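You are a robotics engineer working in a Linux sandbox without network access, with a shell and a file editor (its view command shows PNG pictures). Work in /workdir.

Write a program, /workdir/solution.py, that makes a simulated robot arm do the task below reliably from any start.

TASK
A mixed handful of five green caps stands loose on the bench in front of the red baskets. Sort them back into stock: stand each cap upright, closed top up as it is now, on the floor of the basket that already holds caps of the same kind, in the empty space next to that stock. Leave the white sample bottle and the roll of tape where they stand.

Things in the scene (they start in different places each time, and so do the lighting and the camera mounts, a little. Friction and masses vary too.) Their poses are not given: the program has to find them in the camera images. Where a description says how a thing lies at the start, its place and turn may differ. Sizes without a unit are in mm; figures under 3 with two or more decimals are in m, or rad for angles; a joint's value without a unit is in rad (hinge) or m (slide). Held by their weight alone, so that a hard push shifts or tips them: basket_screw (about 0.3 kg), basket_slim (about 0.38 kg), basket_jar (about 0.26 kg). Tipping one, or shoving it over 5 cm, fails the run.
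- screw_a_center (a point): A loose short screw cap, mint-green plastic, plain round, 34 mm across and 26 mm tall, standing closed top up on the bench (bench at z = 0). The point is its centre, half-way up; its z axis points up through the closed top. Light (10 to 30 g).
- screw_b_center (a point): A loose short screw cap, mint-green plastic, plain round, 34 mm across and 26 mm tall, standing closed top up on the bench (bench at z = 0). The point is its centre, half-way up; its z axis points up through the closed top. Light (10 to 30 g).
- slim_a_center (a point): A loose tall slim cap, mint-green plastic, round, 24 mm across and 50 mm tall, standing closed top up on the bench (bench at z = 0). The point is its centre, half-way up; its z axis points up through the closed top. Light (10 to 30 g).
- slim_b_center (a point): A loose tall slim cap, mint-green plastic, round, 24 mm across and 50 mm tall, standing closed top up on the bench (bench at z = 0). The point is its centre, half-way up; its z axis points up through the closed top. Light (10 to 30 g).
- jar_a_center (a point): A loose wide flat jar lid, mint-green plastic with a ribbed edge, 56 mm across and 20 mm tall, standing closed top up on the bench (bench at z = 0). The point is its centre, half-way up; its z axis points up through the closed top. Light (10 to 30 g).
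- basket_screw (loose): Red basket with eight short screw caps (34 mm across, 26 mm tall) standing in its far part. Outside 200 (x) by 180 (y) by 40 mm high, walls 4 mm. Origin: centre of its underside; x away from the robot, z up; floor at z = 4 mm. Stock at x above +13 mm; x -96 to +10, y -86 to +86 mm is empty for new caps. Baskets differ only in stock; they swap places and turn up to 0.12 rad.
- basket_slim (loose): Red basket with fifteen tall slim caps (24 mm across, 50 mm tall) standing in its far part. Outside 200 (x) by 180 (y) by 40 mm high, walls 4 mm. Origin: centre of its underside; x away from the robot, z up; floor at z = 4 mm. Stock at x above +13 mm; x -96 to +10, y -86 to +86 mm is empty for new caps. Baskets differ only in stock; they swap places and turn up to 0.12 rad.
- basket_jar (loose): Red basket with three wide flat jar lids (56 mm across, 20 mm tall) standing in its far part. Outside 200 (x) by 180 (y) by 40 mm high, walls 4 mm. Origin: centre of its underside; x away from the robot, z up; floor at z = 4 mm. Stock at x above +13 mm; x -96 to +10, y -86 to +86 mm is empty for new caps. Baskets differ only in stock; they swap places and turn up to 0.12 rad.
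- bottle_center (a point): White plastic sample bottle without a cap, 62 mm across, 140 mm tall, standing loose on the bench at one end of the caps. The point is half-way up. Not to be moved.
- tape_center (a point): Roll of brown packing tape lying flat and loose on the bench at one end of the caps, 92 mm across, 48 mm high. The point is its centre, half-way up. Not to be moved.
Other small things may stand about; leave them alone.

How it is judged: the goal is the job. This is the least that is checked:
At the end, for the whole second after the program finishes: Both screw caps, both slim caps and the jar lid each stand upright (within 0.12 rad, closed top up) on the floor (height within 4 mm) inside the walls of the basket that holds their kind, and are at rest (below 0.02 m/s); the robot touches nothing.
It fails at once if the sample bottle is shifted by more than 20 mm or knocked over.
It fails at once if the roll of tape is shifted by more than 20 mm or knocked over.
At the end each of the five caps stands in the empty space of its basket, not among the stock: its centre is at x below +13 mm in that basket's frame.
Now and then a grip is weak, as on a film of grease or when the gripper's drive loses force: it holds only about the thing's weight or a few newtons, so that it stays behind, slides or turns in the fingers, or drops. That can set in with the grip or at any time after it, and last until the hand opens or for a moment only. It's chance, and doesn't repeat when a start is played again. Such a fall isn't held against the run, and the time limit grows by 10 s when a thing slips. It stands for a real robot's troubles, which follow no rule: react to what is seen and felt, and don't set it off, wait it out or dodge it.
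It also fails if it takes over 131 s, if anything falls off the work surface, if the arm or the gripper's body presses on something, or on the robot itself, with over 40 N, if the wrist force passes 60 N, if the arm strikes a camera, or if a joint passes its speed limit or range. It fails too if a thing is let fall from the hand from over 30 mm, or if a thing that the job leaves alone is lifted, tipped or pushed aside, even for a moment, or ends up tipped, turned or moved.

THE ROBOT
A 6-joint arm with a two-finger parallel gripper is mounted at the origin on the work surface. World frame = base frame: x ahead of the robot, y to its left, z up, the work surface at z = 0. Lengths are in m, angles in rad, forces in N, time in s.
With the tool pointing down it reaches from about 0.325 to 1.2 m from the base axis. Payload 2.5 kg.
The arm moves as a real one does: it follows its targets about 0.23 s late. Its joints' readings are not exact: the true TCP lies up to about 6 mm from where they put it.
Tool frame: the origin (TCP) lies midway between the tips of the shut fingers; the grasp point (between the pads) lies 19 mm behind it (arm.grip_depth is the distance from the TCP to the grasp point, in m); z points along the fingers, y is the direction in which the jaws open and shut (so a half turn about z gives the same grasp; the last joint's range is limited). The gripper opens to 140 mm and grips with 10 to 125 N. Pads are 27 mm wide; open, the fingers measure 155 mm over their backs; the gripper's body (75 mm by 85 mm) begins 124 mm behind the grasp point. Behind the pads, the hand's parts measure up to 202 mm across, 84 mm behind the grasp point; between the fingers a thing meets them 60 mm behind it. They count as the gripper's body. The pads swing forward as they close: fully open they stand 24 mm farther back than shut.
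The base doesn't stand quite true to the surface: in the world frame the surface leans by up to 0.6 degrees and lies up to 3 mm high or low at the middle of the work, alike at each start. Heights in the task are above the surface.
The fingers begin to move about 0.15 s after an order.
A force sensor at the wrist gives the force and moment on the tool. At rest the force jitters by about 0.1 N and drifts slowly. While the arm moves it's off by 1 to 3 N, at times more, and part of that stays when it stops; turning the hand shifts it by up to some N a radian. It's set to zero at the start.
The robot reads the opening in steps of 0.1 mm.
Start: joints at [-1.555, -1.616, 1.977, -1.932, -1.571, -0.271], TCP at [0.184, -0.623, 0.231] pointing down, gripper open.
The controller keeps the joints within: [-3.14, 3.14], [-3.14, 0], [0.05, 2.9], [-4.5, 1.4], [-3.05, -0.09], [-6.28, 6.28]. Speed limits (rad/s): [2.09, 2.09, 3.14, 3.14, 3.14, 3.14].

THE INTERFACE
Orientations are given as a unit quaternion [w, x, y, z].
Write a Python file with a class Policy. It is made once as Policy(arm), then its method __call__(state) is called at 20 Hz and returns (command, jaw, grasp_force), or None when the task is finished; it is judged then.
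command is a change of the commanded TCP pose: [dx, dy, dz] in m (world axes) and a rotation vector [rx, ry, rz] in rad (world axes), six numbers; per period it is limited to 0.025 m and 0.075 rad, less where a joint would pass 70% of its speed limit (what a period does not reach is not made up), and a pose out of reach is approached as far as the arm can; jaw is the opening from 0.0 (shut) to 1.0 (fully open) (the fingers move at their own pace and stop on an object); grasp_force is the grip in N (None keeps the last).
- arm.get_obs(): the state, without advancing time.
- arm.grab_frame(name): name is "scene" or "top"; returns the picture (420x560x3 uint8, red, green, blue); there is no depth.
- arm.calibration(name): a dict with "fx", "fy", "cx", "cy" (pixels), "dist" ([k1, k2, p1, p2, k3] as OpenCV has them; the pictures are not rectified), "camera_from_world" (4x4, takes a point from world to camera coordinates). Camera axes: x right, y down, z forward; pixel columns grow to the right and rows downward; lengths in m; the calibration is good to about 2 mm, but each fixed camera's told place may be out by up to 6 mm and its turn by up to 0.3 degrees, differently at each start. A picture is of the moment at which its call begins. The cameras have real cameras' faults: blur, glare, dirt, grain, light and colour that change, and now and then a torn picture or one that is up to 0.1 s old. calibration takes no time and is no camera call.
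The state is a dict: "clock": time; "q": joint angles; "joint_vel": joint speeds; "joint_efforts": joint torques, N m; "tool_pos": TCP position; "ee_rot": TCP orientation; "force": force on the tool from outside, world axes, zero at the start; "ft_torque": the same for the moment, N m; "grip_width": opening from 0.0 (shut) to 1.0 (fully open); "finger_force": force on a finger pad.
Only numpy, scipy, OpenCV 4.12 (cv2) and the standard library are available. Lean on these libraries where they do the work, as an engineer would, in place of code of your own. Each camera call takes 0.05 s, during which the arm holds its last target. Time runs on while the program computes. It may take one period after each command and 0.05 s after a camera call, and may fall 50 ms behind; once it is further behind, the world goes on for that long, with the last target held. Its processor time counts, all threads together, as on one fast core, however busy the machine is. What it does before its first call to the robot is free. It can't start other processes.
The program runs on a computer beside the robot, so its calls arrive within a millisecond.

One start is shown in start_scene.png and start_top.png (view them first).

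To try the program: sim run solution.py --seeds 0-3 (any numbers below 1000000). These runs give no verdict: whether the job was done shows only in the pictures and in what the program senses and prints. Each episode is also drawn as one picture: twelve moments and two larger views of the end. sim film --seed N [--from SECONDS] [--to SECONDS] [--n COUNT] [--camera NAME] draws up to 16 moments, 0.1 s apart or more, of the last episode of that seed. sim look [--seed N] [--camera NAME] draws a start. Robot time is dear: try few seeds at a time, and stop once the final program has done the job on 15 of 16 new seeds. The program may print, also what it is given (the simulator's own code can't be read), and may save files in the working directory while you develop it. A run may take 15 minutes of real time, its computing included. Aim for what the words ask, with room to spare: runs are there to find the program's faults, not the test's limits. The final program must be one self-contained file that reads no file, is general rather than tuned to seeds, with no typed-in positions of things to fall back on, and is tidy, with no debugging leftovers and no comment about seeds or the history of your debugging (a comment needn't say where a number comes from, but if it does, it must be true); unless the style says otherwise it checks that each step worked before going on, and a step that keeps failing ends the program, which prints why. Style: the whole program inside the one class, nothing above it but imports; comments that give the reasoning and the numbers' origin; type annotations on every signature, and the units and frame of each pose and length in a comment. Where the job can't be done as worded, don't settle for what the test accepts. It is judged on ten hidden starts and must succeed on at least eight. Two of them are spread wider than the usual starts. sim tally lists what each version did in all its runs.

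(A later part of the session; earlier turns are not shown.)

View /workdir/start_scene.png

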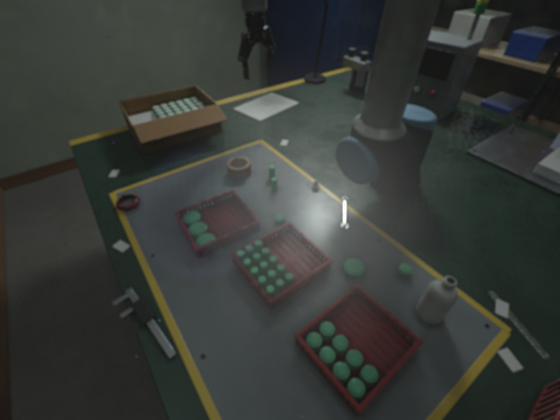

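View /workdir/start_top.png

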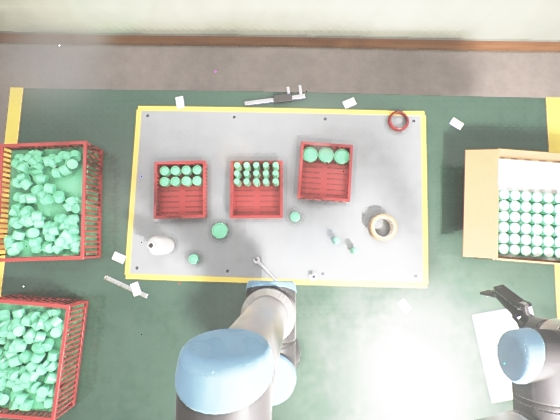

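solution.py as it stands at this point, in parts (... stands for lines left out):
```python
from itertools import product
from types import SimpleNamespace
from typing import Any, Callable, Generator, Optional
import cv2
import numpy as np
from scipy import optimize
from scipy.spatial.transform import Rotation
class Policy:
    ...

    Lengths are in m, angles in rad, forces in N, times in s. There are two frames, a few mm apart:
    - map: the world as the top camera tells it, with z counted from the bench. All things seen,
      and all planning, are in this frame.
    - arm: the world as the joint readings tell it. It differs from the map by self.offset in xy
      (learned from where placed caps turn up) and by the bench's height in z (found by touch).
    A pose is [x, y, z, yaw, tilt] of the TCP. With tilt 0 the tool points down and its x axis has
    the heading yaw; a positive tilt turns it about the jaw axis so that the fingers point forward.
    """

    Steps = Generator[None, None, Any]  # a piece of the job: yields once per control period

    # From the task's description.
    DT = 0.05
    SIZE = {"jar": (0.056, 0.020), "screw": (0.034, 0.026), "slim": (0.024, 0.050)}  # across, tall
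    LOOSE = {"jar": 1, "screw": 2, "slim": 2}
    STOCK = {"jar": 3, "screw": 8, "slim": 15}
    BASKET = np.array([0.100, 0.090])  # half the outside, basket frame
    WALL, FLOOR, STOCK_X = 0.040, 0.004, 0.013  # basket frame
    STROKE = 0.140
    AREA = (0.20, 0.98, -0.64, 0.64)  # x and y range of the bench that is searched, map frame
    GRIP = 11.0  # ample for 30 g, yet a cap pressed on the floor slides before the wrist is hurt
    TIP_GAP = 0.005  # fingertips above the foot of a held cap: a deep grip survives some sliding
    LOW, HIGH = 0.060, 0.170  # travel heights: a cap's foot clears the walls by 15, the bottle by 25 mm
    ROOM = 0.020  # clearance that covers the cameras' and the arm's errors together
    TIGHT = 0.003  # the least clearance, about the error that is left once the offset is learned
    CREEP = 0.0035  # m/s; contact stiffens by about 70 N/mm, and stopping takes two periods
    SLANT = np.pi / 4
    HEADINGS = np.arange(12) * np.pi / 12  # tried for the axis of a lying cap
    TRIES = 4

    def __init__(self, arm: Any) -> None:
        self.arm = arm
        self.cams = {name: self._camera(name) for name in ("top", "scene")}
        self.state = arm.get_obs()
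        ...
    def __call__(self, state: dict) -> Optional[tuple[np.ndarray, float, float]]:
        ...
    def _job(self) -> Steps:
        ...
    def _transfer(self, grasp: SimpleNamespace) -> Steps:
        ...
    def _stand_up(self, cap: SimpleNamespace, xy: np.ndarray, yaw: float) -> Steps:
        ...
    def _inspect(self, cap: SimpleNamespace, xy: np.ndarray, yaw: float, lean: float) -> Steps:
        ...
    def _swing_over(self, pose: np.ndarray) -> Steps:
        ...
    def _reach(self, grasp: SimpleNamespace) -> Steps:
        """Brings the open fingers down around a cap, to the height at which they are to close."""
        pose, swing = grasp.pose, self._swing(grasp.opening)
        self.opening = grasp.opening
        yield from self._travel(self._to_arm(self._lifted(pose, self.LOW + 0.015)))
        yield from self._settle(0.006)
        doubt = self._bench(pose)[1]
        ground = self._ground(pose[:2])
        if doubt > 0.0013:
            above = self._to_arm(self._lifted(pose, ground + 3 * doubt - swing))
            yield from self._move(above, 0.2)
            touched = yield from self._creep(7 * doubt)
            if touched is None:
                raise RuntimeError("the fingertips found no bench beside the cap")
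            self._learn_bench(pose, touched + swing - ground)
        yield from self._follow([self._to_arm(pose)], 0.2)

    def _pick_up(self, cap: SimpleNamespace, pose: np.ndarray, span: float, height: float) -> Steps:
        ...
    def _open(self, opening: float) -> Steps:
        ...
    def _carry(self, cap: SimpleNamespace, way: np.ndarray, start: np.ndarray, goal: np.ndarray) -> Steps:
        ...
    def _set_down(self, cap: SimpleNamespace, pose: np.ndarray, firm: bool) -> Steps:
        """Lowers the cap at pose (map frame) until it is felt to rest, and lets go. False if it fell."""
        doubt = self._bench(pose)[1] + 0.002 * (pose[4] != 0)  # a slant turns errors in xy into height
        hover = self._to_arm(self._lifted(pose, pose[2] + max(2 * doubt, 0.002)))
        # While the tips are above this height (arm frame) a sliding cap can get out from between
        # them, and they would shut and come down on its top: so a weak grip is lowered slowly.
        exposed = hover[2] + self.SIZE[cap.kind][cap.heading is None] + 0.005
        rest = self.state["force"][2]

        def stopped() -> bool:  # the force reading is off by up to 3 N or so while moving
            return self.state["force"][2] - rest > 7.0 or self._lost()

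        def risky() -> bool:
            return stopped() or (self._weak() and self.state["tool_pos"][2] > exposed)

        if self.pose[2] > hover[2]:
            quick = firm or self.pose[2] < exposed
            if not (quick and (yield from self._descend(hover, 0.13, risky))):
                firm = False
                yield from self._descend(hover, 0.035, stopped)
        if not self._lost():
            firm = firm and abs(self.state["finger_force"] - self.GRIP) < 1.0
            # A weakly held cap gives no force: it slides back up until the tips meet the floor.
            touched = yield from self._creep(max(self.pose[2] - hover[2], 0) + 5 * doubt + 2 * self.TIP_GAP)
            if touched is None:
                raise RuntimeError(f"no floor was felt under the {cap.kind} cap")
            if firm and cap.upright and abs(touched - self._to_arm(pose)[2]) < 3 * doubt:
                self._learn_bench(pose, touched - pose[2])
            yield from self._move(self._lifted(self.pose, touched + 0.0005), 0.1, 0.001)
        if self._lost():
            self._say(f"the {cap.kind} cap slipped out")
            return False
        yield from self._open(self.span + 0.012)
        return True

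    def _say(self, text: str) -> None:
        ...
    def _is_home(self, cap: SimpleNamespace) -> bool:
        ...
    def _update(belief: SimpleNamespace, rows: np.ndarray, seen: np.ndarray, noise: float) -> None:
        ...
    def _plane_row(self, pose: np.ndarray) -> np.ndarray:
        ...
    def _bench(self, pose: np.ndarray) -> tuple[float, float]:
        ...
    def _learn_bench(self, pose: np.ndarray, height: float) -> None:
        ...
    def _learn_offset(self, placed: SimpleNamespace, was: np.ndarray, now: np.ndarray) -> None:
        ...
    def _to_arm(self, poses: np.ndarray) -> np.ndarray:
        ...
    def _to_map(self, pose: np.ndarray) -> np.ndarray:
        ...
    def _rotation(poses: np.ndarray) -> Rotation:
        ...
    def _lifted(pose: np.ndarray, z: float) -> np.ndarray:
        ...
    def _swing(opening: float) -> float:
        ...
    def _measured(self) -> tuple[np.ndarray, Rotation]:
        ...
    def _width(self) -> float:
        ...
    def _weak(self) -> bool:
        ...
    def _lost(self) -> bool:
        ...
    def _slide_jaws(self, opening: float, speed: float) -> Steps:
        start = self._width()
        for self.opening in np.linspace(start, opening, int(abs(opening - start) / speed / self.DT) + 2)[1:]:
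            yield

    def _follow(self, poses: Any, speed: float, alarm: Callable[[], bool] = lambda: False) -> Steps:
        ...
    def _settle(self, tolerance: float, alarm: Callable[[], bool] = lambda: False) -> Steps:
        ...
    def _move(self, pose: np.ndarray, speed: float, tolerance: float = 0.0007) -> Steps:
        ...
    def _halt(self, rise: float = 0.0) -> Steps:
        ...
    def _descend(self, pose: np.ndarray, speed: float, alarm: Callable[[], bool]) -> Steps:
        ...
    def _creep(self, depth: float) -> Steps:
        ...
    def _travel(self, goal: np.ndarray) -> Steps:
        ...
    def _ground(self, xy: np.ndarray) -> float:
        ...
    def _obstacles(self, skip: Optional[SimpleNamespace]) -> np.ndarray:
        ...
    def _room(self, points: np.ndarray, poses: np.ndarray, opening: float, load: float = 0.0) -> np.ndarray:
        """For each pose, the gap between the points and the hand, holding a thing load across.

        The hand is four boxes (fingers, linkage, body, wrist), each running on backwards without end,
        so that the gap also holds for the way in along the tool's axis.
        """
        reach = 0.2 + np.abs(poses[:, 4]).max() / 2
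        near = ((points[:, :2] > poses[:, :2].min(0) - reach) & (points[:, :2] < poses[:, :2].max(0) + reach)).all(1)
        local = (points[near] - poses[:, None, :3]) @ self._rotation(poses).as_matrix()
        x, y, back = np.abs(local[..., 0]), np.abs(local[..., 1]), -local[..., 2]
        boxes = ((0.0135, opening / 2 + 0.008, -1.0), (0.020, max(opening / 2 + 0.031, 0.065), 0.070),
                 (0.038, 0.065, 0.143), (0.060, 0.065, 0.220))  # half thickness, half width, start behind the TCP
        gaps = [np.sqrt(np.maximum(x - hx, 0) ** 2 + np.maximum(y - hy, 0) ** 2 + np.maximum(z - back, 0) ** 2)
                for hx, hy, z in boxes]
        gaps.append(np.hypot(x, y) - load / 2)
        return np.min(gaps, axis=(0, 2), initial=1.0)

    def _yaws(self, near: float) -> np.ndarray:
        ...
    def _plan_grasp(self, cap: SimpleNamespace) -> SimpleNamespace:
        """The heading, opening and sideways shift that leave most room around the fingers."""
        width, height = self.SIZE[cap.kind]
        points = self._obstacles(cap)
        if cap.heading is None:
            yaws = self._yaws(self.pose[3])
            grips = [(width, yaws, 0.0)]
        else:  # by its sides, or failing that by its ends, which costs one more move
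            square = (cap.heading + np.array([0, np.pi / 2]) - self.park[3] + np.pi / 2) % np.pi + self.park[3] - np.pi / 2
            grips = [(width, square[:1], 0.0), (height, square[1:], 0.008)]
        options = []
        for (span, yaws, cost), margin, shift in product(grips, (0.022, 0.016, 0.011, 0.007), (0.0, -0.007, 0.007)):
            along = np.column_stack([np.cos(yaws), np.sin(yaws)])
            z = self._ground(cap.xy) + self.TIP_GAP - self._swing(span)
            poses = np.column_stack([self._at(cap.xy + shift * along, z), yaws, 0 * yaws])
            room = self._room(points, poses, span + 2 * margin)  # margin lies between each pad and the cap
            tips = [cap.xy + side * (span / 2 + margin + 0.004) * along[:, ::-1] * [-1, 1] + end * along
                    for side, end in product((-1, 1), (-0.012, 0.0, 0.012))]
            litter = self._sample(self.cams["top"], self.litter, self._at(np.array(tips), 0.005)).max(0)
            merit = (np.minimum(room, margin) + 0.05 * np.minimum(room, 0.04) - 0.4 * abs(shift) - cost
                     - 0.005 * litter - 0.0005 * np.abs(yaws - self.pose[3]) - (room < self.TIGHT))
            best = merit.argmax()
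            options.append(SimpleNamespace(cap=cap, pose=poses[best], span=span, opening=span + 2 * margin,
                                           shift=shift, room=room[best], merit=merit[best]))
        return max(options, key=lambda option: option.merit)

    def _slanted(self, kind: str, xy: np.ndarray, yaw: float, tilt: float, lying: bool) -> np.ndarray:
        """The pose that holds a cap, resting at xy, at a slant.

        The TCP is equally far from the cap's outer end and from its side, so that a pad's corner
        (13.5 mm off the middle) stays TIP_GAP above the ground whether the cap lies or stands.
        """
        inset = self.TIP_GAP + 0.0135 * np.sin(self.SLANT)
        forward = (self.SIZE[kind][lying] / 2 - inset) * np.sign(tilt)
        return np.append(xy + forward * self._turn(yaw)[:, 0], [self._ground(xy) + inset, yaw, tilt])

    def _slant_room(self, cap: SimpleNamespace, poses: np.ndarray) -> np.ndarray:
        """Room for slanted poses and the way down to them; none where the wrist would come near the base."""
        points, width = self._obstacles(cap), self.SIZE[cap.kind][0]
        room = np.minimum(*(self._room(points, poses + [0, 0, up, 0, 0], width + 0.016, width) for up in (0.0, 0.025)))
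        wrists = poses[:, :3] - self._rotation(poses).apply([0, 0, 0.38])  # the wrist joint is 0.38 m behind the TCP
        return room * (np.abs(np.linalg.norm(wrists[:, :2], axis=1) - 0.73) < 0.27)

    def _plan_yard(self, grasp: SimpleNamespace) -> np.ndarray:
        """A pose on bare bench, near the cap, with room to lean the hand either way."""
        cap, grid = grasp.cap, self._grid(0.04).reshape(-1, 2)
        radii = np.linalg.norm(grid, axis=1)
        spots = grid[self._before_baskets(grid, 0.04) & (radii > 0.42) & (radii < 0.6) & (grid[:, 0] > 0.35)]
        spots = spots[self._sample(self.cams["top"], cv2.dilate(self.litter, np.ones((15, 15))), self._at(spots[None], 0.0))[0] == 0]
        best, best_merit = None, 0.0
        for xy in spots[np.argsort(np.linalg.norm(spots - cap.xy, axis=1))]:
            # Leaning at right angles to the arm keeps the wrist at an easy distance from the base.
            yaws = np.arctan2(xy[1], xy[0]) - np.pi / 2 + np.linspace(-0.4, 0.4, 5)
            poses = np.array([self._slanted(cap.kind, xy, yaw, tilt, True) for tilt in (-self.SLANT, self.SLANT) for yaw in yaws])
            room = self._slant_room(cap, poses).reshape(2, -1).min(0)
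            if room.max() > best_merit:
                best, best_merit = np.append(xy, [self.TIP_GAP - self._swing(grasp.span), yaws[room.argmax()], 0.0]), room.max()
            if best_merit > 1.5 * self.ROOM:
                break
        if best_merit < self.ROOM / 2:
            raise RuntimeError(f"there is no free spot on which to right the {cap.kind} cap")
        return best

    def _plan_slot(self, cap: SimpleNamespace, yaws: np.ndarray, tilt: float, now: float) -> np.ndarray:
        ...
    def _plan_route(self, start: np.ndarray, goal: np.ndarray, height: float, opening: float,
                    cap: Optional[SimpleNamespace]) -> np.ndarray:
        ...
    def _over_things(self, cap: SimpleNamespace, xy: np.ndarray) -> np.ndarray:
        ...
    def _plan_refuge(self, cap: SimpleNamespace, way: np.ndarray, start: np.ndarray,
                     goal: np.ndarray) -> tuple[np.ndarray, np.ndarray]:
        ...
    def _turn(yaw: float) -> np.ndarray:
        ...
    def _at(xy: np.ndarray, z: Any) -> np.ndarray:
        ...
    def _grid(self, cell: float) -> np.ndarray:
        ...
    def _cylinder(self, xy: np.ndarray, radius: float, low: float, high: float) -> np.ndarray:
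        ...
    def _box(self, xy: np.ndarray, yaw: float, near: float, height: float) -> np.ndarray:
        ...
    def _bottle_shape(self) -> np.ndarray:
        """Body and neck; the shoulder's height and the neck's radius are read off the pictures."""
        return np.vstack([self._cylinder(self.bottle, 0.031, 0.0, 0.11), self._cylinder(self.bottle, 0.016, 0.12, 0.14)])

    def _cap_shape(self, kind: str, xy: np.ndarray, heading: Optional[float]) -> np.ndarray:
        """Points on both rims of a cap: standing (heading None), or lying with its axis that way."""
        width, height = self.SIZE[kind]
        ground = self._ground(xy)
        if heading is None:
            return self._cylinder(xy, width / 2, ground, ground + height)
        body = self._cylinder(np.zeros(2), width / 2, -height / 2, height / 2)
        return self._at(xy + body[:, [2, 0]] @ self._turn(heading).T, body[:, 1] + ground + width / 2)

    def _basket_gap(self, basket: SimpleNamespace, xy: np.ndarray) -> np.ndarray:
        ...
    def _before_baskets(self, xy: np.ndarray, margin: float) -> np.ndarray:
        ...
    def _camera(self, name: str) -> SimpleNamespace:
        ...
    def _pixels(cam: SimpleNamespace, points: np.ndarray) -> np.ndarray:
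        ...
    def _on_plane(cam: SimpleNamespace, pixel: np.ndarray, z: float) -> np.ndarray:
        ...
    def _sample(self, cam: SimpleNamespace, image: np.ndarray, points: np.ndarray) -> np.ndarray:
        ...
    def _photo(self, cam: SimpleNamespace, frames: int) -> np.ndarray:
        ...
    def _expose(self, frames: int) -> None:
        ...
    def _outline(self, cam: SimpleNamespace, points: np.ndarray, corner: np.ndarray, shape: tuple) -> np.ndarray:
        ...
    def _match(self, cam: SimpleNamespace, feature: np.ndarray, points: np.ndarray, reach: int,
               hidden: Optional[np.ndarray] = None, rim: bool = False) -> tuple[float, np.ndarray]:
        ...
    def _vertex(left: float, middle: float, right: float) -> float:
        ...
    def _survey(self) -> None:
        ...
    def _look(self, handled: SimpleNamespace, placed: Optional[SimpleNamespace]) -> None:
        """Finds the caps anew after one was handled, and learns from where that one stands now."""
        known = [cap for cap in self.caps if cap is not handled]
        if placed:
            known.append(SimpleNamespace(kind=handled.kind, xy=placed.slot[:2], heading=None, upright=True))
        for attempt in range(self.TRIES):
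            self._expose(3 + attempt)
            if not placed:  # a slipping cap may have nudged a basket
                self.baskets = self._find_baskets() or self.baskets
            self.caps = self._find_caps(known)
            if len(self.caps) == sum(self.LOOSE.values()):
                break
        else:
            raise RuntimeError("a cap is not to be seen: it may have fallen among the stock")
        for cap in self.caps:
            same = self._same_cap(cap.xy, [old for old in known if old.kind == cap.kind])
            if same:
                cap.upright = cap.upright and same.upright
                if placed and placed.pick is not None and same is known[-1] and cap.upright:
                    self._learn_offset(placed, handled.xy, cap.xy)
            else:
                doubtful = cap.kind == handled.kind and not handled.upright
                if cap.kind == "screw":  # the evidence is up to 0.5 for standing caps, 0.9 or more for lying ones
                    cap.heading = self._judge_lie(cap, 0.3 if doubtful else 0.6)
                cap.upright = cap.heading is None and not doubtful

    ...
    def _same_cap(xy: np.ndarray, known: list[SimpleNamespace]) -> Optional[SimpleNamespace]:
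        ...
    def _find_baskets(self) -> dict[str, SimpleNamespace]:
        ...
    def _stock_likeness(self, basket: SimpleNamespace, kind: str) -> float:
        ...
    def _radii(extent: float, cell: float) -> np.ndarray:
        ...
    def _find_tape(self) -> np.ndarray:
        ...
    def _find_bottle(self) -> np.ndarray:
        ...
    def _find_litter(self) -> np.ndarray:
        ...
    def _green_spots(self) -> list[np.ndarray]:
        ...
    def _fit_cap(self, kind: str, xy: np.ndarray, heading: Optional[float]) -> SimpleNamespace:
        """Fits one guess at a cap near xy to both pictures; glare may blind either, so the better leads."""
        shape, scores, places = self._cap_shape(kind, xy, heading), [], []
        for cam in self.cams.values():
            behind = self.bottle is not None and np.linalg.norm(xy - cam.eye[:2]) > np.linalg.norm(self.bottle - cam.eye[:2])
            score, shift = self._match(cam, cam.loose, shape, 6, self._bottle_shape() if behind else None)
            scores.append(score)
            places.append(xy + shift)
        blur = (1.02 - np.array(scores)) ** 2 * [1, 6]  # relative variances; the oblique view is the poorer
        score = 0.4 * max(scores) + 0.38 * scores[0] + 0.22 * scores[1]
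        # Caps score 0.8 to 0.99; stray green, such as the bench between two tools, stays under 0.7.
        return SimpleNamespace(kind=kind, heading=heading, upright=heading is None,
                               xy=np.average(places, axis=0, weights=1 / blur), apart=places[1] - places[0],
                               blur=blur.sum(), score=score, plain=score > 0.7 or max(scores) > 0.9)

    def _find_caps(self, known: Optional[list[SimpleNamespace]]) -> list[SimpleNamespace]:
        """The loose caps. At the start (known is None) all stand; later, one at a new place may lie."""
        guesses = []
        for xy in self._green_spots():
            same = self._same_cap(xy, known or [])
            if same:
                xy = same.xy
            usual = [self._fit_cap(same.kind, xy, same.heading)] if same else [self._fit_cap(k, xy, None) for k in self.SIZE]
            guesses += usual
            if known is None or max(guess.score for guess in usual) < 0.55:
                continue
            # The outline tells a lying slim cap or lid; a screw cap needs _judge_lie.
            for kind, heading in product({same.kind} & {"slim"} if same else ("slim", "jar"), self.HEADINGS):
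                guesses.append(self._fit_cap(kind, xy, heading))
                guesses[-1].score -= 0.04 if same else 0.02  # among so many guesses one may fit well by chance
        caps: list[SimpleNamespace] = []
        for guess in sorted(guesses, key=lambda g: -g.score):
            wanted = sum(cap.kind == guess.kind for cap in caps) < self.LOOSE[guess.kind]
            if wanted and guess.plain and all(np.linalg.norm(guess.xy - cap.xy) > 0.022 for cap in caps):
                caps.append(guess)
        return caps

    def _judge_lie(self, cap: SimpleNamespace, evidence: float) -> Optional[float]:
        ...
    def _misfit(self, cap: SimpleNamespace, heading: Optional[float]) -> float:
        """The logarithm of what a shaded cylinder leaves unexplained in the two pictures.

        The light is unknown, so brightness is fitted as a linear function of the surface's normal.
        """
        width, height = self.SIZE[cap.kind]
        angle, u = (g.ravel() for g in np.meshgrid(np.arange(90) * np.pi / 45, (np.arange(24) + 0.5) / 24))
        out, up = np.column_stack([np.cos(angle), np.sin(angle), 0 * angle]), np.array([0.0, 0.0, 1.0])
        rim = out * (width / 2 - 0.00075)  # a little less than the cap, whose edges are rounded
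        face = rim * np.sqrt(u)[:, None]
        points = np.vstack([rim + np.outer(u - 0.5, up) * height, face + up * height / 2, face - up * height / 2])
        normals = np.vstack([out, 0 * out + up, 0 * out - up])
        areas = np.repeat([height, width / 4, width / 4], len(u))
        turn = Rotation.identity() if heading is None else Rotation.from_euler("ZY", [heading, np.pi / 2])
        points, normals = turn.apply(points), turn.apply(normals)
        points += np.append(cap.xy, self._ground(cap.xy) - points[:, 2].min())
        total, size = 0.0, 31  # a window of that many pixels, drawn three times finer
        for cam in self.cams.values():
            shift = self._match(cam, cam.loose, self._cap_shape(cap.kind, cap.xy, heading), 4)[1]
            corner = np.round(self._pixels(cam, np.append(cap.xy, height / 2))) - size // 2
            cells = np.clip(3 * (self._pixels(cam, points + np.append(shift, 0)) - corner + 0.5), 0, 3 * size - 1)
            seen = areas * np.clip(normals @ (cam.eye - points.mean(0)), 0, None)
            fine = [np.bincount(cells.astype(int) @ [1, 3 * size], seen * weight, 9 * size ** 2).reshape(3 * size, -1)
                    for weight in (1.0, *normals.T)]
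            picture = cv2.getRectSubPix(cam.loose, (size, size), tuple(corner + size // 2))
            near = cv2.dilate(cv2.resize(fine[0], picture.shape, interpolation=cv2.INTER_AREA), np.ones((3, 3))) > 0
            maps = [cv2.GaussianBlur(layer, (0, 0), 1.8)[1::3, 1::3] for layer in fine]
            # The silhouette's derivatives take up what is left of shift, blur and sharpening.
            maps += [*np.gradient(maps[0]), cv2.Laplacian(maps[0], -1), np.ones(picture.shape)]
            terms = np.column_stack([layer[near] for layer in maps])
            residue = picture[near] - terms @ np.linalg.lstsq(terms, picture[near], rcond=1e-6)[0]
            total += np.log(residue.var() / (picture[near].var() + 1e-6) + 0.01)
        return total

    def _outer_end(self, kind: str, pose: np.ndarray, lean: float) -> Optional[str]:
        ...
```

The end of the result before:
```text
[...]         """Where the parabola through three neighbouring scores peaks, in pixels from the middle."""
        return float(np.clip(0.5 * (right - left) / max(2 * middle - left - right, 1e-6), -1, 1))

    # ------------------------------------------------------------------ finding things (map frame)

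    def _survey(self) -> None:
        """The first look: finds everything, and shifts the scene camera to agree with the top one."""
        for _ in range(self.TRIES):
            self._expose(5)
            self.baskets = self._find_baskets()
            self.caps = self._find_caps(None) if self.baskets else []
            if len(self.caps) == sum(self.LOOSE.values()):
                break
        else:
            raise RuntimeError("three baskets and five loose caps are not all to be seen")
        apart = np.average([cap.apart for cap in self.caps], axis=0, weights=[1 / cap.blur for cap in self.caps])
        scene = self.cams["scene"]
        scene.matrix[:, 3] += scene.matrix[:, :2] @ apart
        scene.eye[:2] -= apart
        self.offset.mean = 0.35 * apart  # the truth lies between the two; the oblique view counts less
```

```bash
cd /workdir; python3 - <<'E'
s=open('solution.py').read()
def R(a,b):
    global s
    assert a in s,a
    s=s.replace(a,b)
R('''so that the fingers point forward.
    """
''','''so that the fingers point forward.

    A basket is a record of xy and yaw. A cap is a record of kind, xy (its centre), heading (of its
    axis if it lies, else None) and upright (whether it surely stands closed top up).
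    """
''')
R("    SLANT = np.pi / 4\n","    SLANT = np.pi / 4  # half of the quarter turn that stands a fallen cap up\n")
R("    TRIES = 4\n","    TRIES = 4  # of any one step, before the program gives up\n")
R("""        for self.opening in np.linspace(start, opening, int(abs(opening - start) / speed / self.DT) + 2)[1:]:
            yield""","""        for gap in np.linspace(start, opening, int(abs(opening - start) / speed / self.DT) + 2)[1:]:
            self.opening = gap
            yield""")
R("        exposed = hover[2] + self.SIZE[cap.kind][cap.heading is None] + 0.005\n","        width, height = self.SIZE[cap.kind]\n        exposed = hover[2] + (height if cap.heading is None else width) + 0.005\n")
R("        forward = (self.SIZE[kind][lying] / 2 - inset) * np.sign(tilt)\n","        width, height = self.SIZE[kind]\n        forward = ((height if lying else width) / 2 - inset) * np.sign(tilt)\n")
R("apply([0, 0, 0.38])  # the wrist joint is 0.38 m behind the TCP\n        return room * (np.abs(np.linalg.norm(wrists[:, :2], axis=1) - 0.73) < 0.27)","apply([0, 0, 0.36])  # the wrist joint, about\n        radii = np.linalg.norm(wrists[:, :2], axis=1)\n        return room * ((radii > 0.46) & (radii < 1.0))  # well inside the reach of 0.325 to 1.2 m")
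R("""        so that the gap also holds for the way in along the tool's axis.
""","""        so that the gap also holds for the way in along the tool's axis. The fingers and the body are
        as the task states them; the linkage's thickness and the wrist are estimates.
""")
R("""            square = (cap.heading + np.array([0, np.pi / 2]) - self.park[3] + np.pi / 2) % np.pi + self.park[3] - np.pi / 2
""","""            least = self.park[3] - np.pi / 2
            square = least + (cap.heading + np.array([0, np.pi / 2]) - least) % np.pi
""")
R('''"""The heading, opening and sideways shift that leave most room around the fingers."""''','''"""The pose, opening and shift across the jaws that leave most room around the fingers.

        Options are ranked by merit: their least clearance in m, less small penalties in the same unit.
        """''')
R("""        spots = spots[self._sample(self.cams["top"], cv2.dilate(self.litter, np.ones((15, 15))), self._at(spots[None], 0.0))[0] == 0]
        best, best_merit = None, 0.0
""","""        littered = cv2.dilate(self.litter, np.ones((15, 15)))
        spots = spots[self._sample(self.cams["top"], littered, self._at(spots[None], 0.0))[0] == 0]
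        z = self.TIP_GAP - self._swing(grasp.span)
        best, best_room = None, 0.0
""")
R("""            poses = np.array([self._slanted(cap.kind, xy, yaw, tilt, True) for tilt in (-self.SLANT, self.SLANT) for yaw in yaws])
""","""            poses = np.array([self._slanted(cap.kind, xy, yaw, tilt, True)
                              for tilt, yaw in product((-self.SLANT, self.SLANT), yaws)])
""")
R("best, best_merit = np.append(xy, [self.TIP_GAP - self._swing(grasp.span), yaws[room.argmax()], 0.0]), room.max()","best, best_room = np.append(xy, [z, yaws[room.argmax()], 0.0]), room.max()")
s=s.replace("best_merit","best_room")
R("""        return np.vstack([self._cylinder(self.bottle, 0.031, 0.0, 0.11), self._cylinder(self.bottle, 0.016, 0.12, 0.14)])""","""        return np.vstack([self._cylinder(self.bottle, 0.031, 0.0, 0.11),
                          self._cylinder(self.bottle, 0.016, 0.12, 0.14)])""")
R("""            behind = self.bottle is not None and np.linalg.norm(xy - cam.eye[:2]) > np.linalg.norm(self.bottle - cam.eye[:2])
""","""            behind = self.bottle is not None and (np.linalg.norm(xy - cam.eye[:2])
                                                  > np.linalg.norm(self.bottle - cam.eye[:2]))
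""")
R("""            if same:
                xy = same.xy
            usual = [self._fit_cap(same.kind, xy, same.heading)] if same else [self._fit_cap(k, xy, None) for k in self.SIZE]
""","""            if same:
                xy = same.xy
                usual = [self._fit_cap(same.kind, xy, same.heading)]
            else:
                usual = [self._fit_cap(kind, xy, None) for kind in self.SIZE]
""")
R("""        self.opening = grasp.opening
        yield from self._travel(self._to_arm(self._lifted(pose, self.LOW + 0.015)))
        yield from self._settle(0.006)
        doubt = self._bench(pose)[1]
        ground = self._ground(pose[:2])
""","""        self.opening = grasp.opening
        yield from self._travel(self._to_arm(self._lifted(pose, self.LOW + 0.015)))
        yield from self._settle(0.006)
        doubt = self._bench(pose)[1]
        ground = self._ground(pose[:2])
        # Unless three standard deviations fit well within TIP_GAP, feel for the bench first.
""")
R("  # the evidence is up to 0.5 for standing caps, 0.9 or more for lying ones","  # in doubt, less evidence will do: the close-up has the last word")
open('solution.py','w').write(s)
E
awk 'length>120{print FILENAME": "FNR": "length}' solution.py; python3 -m pyflakes solution.py 2>&1 | head; sed -n '/def _look/,/def _find_baskets/p;/def _fit_cap/,/def _misfit/p' solution.py; sim run solution.py --seeds 100-103
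```

```text
    def _look(self, handled: SimpleNamespace, placed: Optional[SimpleNamespace]) -> None:
        """Finds the caps anew after one was handled, and learns from where that one stands now."""
        known = [cap for cap in self.caps if cap is not handled]
        if placed:
            known.append(SimpleNamespace(kind=handled.kind, xy=placed.slot[:2], heading=None, upright=True))
        for attempt in range(self.TRIES):
            self._expose(3 + attempt)
            if not placed:  # a slipping cap may have nudged a basket
                self.baskets = self._find_baskets() or self.baskets
            self.caps = self._find_caps(known)
            if len(self.caps) == sum(self.LOOSE.values()):
                break
        else:
            raise RuntimeError("a cap is not to be seen: it may have fallen among the stock")
        for cap in self.caps:
            same = self._same_cap(cap.xy, [old for old in known if old.kind == cap.kind])
            if same:
                cap.upright = cap.upright and same.upright
                if placed and placed.pick is not None and same is known[-1] and cap.upright:
                    self._learn_offset(placed, handled.xy, cap.xy)
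            else:
                doubtful = cap.kind == handled.kind and not handled.upright
                if cap.kind == "screw":  # in doubt, less evidence will do: the close-up has the last word
                    cap.heading = self._judge_lie(cap, 0.3 if doubtful else 0.6)
                cap.upright = cap.heading is None and not doubtful

    @staticmethod
    def _same_cap(xy: np.ndarray, known: list[SimpleNamespace]) -> Optional[SimpleNamespace]:
        return next((cap for cap in known if np.linalg.norm(cap.xy - xy) < 0.018), None)

    def _find_baskets(self) -> dict[str, SimpleNamespace]:
    def _fit_cap(self, kind: str, xy: np.ndarray, heading: Optional[float]) -> SimpleNamespace:
        """Fits one guess at a cap near xy to both pictures; glare may blind either, so the better leads."""
        shape, scores, places = self._cap_shape(kind, xy, heading), [], []
        for cam in self.cams.values():
            behind = self.bottle is not None and (np.linalg.norm(xy - cam.eye[:2])
                                                  > np.linalg.norm(self.bottle - cam.eye[:2]))
            score, shift = self._match(cam, cam.loose, shape, 6, self._bottle_shape() if behind else None)
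            scores.append(score)
            places.append(xy + shift)
        blur = (1.02 - np.array(scores)) ** 2 * [1, 6]  # relative variances; the oblique view is the poorer
        score = 0.4 * max(scores) + 0.38 * scores[0] + 0.22 * scores[1]
        # Caps score 0.8 to 0.99; stray green, such as the bench between two tools, stays under 0.7.
        return SimpleNamespace(kind=kind, heading=heading, upright=heading is None,
                               xy=np.average(places, axis=0, weights=1 / blur), apart=places[1] - places[0],
                               blur=blur.sum(), score=score, plain=score > 0.7 or max(scores) > 0.9)

    def _find_caps(self, known: Optional[list[SimpleNamespace]]) -> list[SimpleNamespace]:
        """The loose caps. At the start (known is None) all stand; later, one at a new place may lie."""
        guesses = []
        for xy in self._green_spots():
            same = self._same_cap(xy, known or [])
            if same:
                xy = same.xy
                usual = [self._fit_cap(same.kind, xy, same.heading)]
            else:
                usual = [self._fit_cap(kind, xy, None) for kind in self.SIZE]
            guesses += usual
            if known is None or max(guess.score for guess in usual) < 0.55:
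                continue
            # The outline tells a lying slim cap or lid; a screw cap needs _judge_lie.
            for kind, heading in product({same.kind} & {"slim"} if same else ("slim", "jar"), self.HEADINGS):
                guesses.append(self._fit_cap(kind, xy, heading))
                guesses[-1].score -= 0.04 if same else 0.02  # among so many guesses one may fit well by chance
        caps: list[SimpleNamespace] = []
        for guess in sorted(guesses, key=lambda g: -g.score):
            wanted = sum(cap.kind == guess.kind for cap in caps) < self.LOOSE[guess.kind]
            if wanted and guess.plain and all(np.linalg.norm(guess.xy - cap.xy) > 0.022 for cap in caps):
                caps.append(guess)
        return caps

    def _judge_lie(self, cap: SimpleNamespace, evidence: float) -> Optional[float]:
        """The heading of a short cap if its shading says, by that much evidence, that it lies."""
        lying = [self._misfit(cap, heading) for heading in self.HEADINGS]
        return self.HEADINGS[np.argmin(lying)] if self._misfit(cap, None) - min(lying) > evidence else None

    def _misfit(self, cap: SimpleNamespace, heading: Optional[float]) -> float:
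seed 100: ran (70.87 s, 1.37 s of it while the program computed)
  peaks (forces smoothed over 0.04 s; joint_speed as a share of its limit): {'wrist_N': 13.66, 'joint_speed': 0.65}
  printed:
    69.1 s: all five caps are seen standing in their baskets
seed 101: ran (72.25 s, 1.75 s of it while the program computed)
  peaks (forces smoothed over 0.04 s; joint_speed as a share of its limit): {'wrist_N': 11.63, 'joint_speed': 0.49}
  printed:
    34.0 s: weak grip on the screw cap
    61.8 s: weak grip on the slim cap
    70.4 s: all five caps are seen standing in their baskets
seed 102: ran (69.54 s, 1.09 s of it while the program computed)
  peaks (forces smoothed over 0.04 s; joint_speed as a share of its limit): {'wrist_N': 23.13, 'joint_speed': 0.49}
  printed:
    67.8 s: all five caps are seen standing in their baskets
seed 103: ran (68.47 s, 1.62 s of it while the program computed)
  peaks (forces smoothed over 0.04 s; joint_speed as a share of its limit): {'wrist_N': 24.8, 'joint_speed': 0.5}
  printed:
    66.7 s: all five caps are seen standing in their baskets
seed 100 drawn, picture: /workdir/pics/film_43_100.png
seed 101 drawn, picture: /workdir/pics/film_43_101.png
seed 102 drawn, picture: /workdir/pics/film_43_102.png
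seed 103 drawn, picture: /workdir/pics/film_43_103.png
4 run
```

```bash
cd /workdir; sim run solution.py --seeds 104-107 | grep -v drawn; sim run solution.py --seeds 108-111 | grep -v drawn
cat > m.py <<'E'
import cv2,glob,sys,numpy as np,os
o=[]
for s in range(int(sys.argv[1]),int(sys.argv[2])+1):
    im=cv2.imread(max(glob.glob(f'pics/film_*_{s}.png'),key=os.path.getmtime))
    a=np.hstack([cv2.resize(im[780:1000,110:480],(555,330),interpolation=cv2.INTER_CUBIC),im[795:1125,690:1130]]);cv2.putText(a,str(s),(5,20),0,.7,(0,255,255),2);o.append(a)
cv2.imwrite('r.png',np.vstack([np.hstack(o[i:i+2]) for i in range(0,len(o),2)]))
E
python3 m.py 100 107
```

View /workdir/r.png

```text
seed 104: ran (65.58 s, 1.48 s of it while the program computed)
  peaks (forces smoothed over 0.04 s; joint_speed as a share of its limit): {'wrist_N': 17.01, 'joint_speed': 0.49}
  printed:
    63.8 s: all five caps are seen standing in their baskets
seed 105: ran (72.28 s, 1.38 s of it while the program computed)
  peaks (forces smoothed over 0.04 s; joint_speed as a share of its limit): {'wrist_N': 12.48, 'joint_speed': 0.51}
  printed:
    59.2 s: weak grip on the slim cap
    70.5 s: all five caps are seen standing in their baskets
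seed 106: ran (71.21 s, 1.36 s of it while the program computed)
  peaks (forces smoothed over 0.04 s; joint_speed as a share of its limit): {'wrist_N': 13.6, 'joint_speed': 0.51}
  printed:
    69.5 s: all five caps are seen standing in their baskets
seed 107: ran (68.61 s, 1.41 s of it while the program computed)
  peaks (forces smoothed over 0.04 s; joint_speed as a share of its limit): {'wrist_N': 13.67, 'joint_speed': 0.49}
  printed:
    66.8 s: all five caps are seen standing in their baskets
4 run
seed 108: ran (66.81 s, 1.41 s of it while the program computed)
  peaks (forces smoothed over 0.04 s; joint_speed as a share of its limit): {'wrist_N': 15.97, 'joint_speed': 0.48}
  printed:
    65.1 s: all five caps are seen standing in their baskets
seed 109: ran (75.73 s, 1.52 s of it while the program computed)
  peaks (forces smoothed over 0.04 s; joint_speed as a share of its limit): {'wrist_N': 15.78, 'joint_speed': 0.49}
  printed:
    60.0 s: weak grip on the slim cap
    74.0 s: all five caps are seen standing in their baskets
seed 110: ran (69.34 s, 1.04 s of it while the program computed)
  peaks (forces smoothed over 0.04 s; joint_speed as a share of its limit): {'wrist_N': 24.85, 'joint_speed': 0.61}
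  printed:
    57.2 s: weak grip on the slim cap
    67.7 s: all five caps are seen standing in their baskets
seed 111: ran (68.36 s, 1.46 s of it while the program computed)
  peaks (forces smoothed over 0.04 s; joint_speed as a share of its limit): {'wrist_N': 10.4, 'joint_speed': 0.58}
  printed:
    66.6 s: all five caps are seen standing in their baskets
4 run
```

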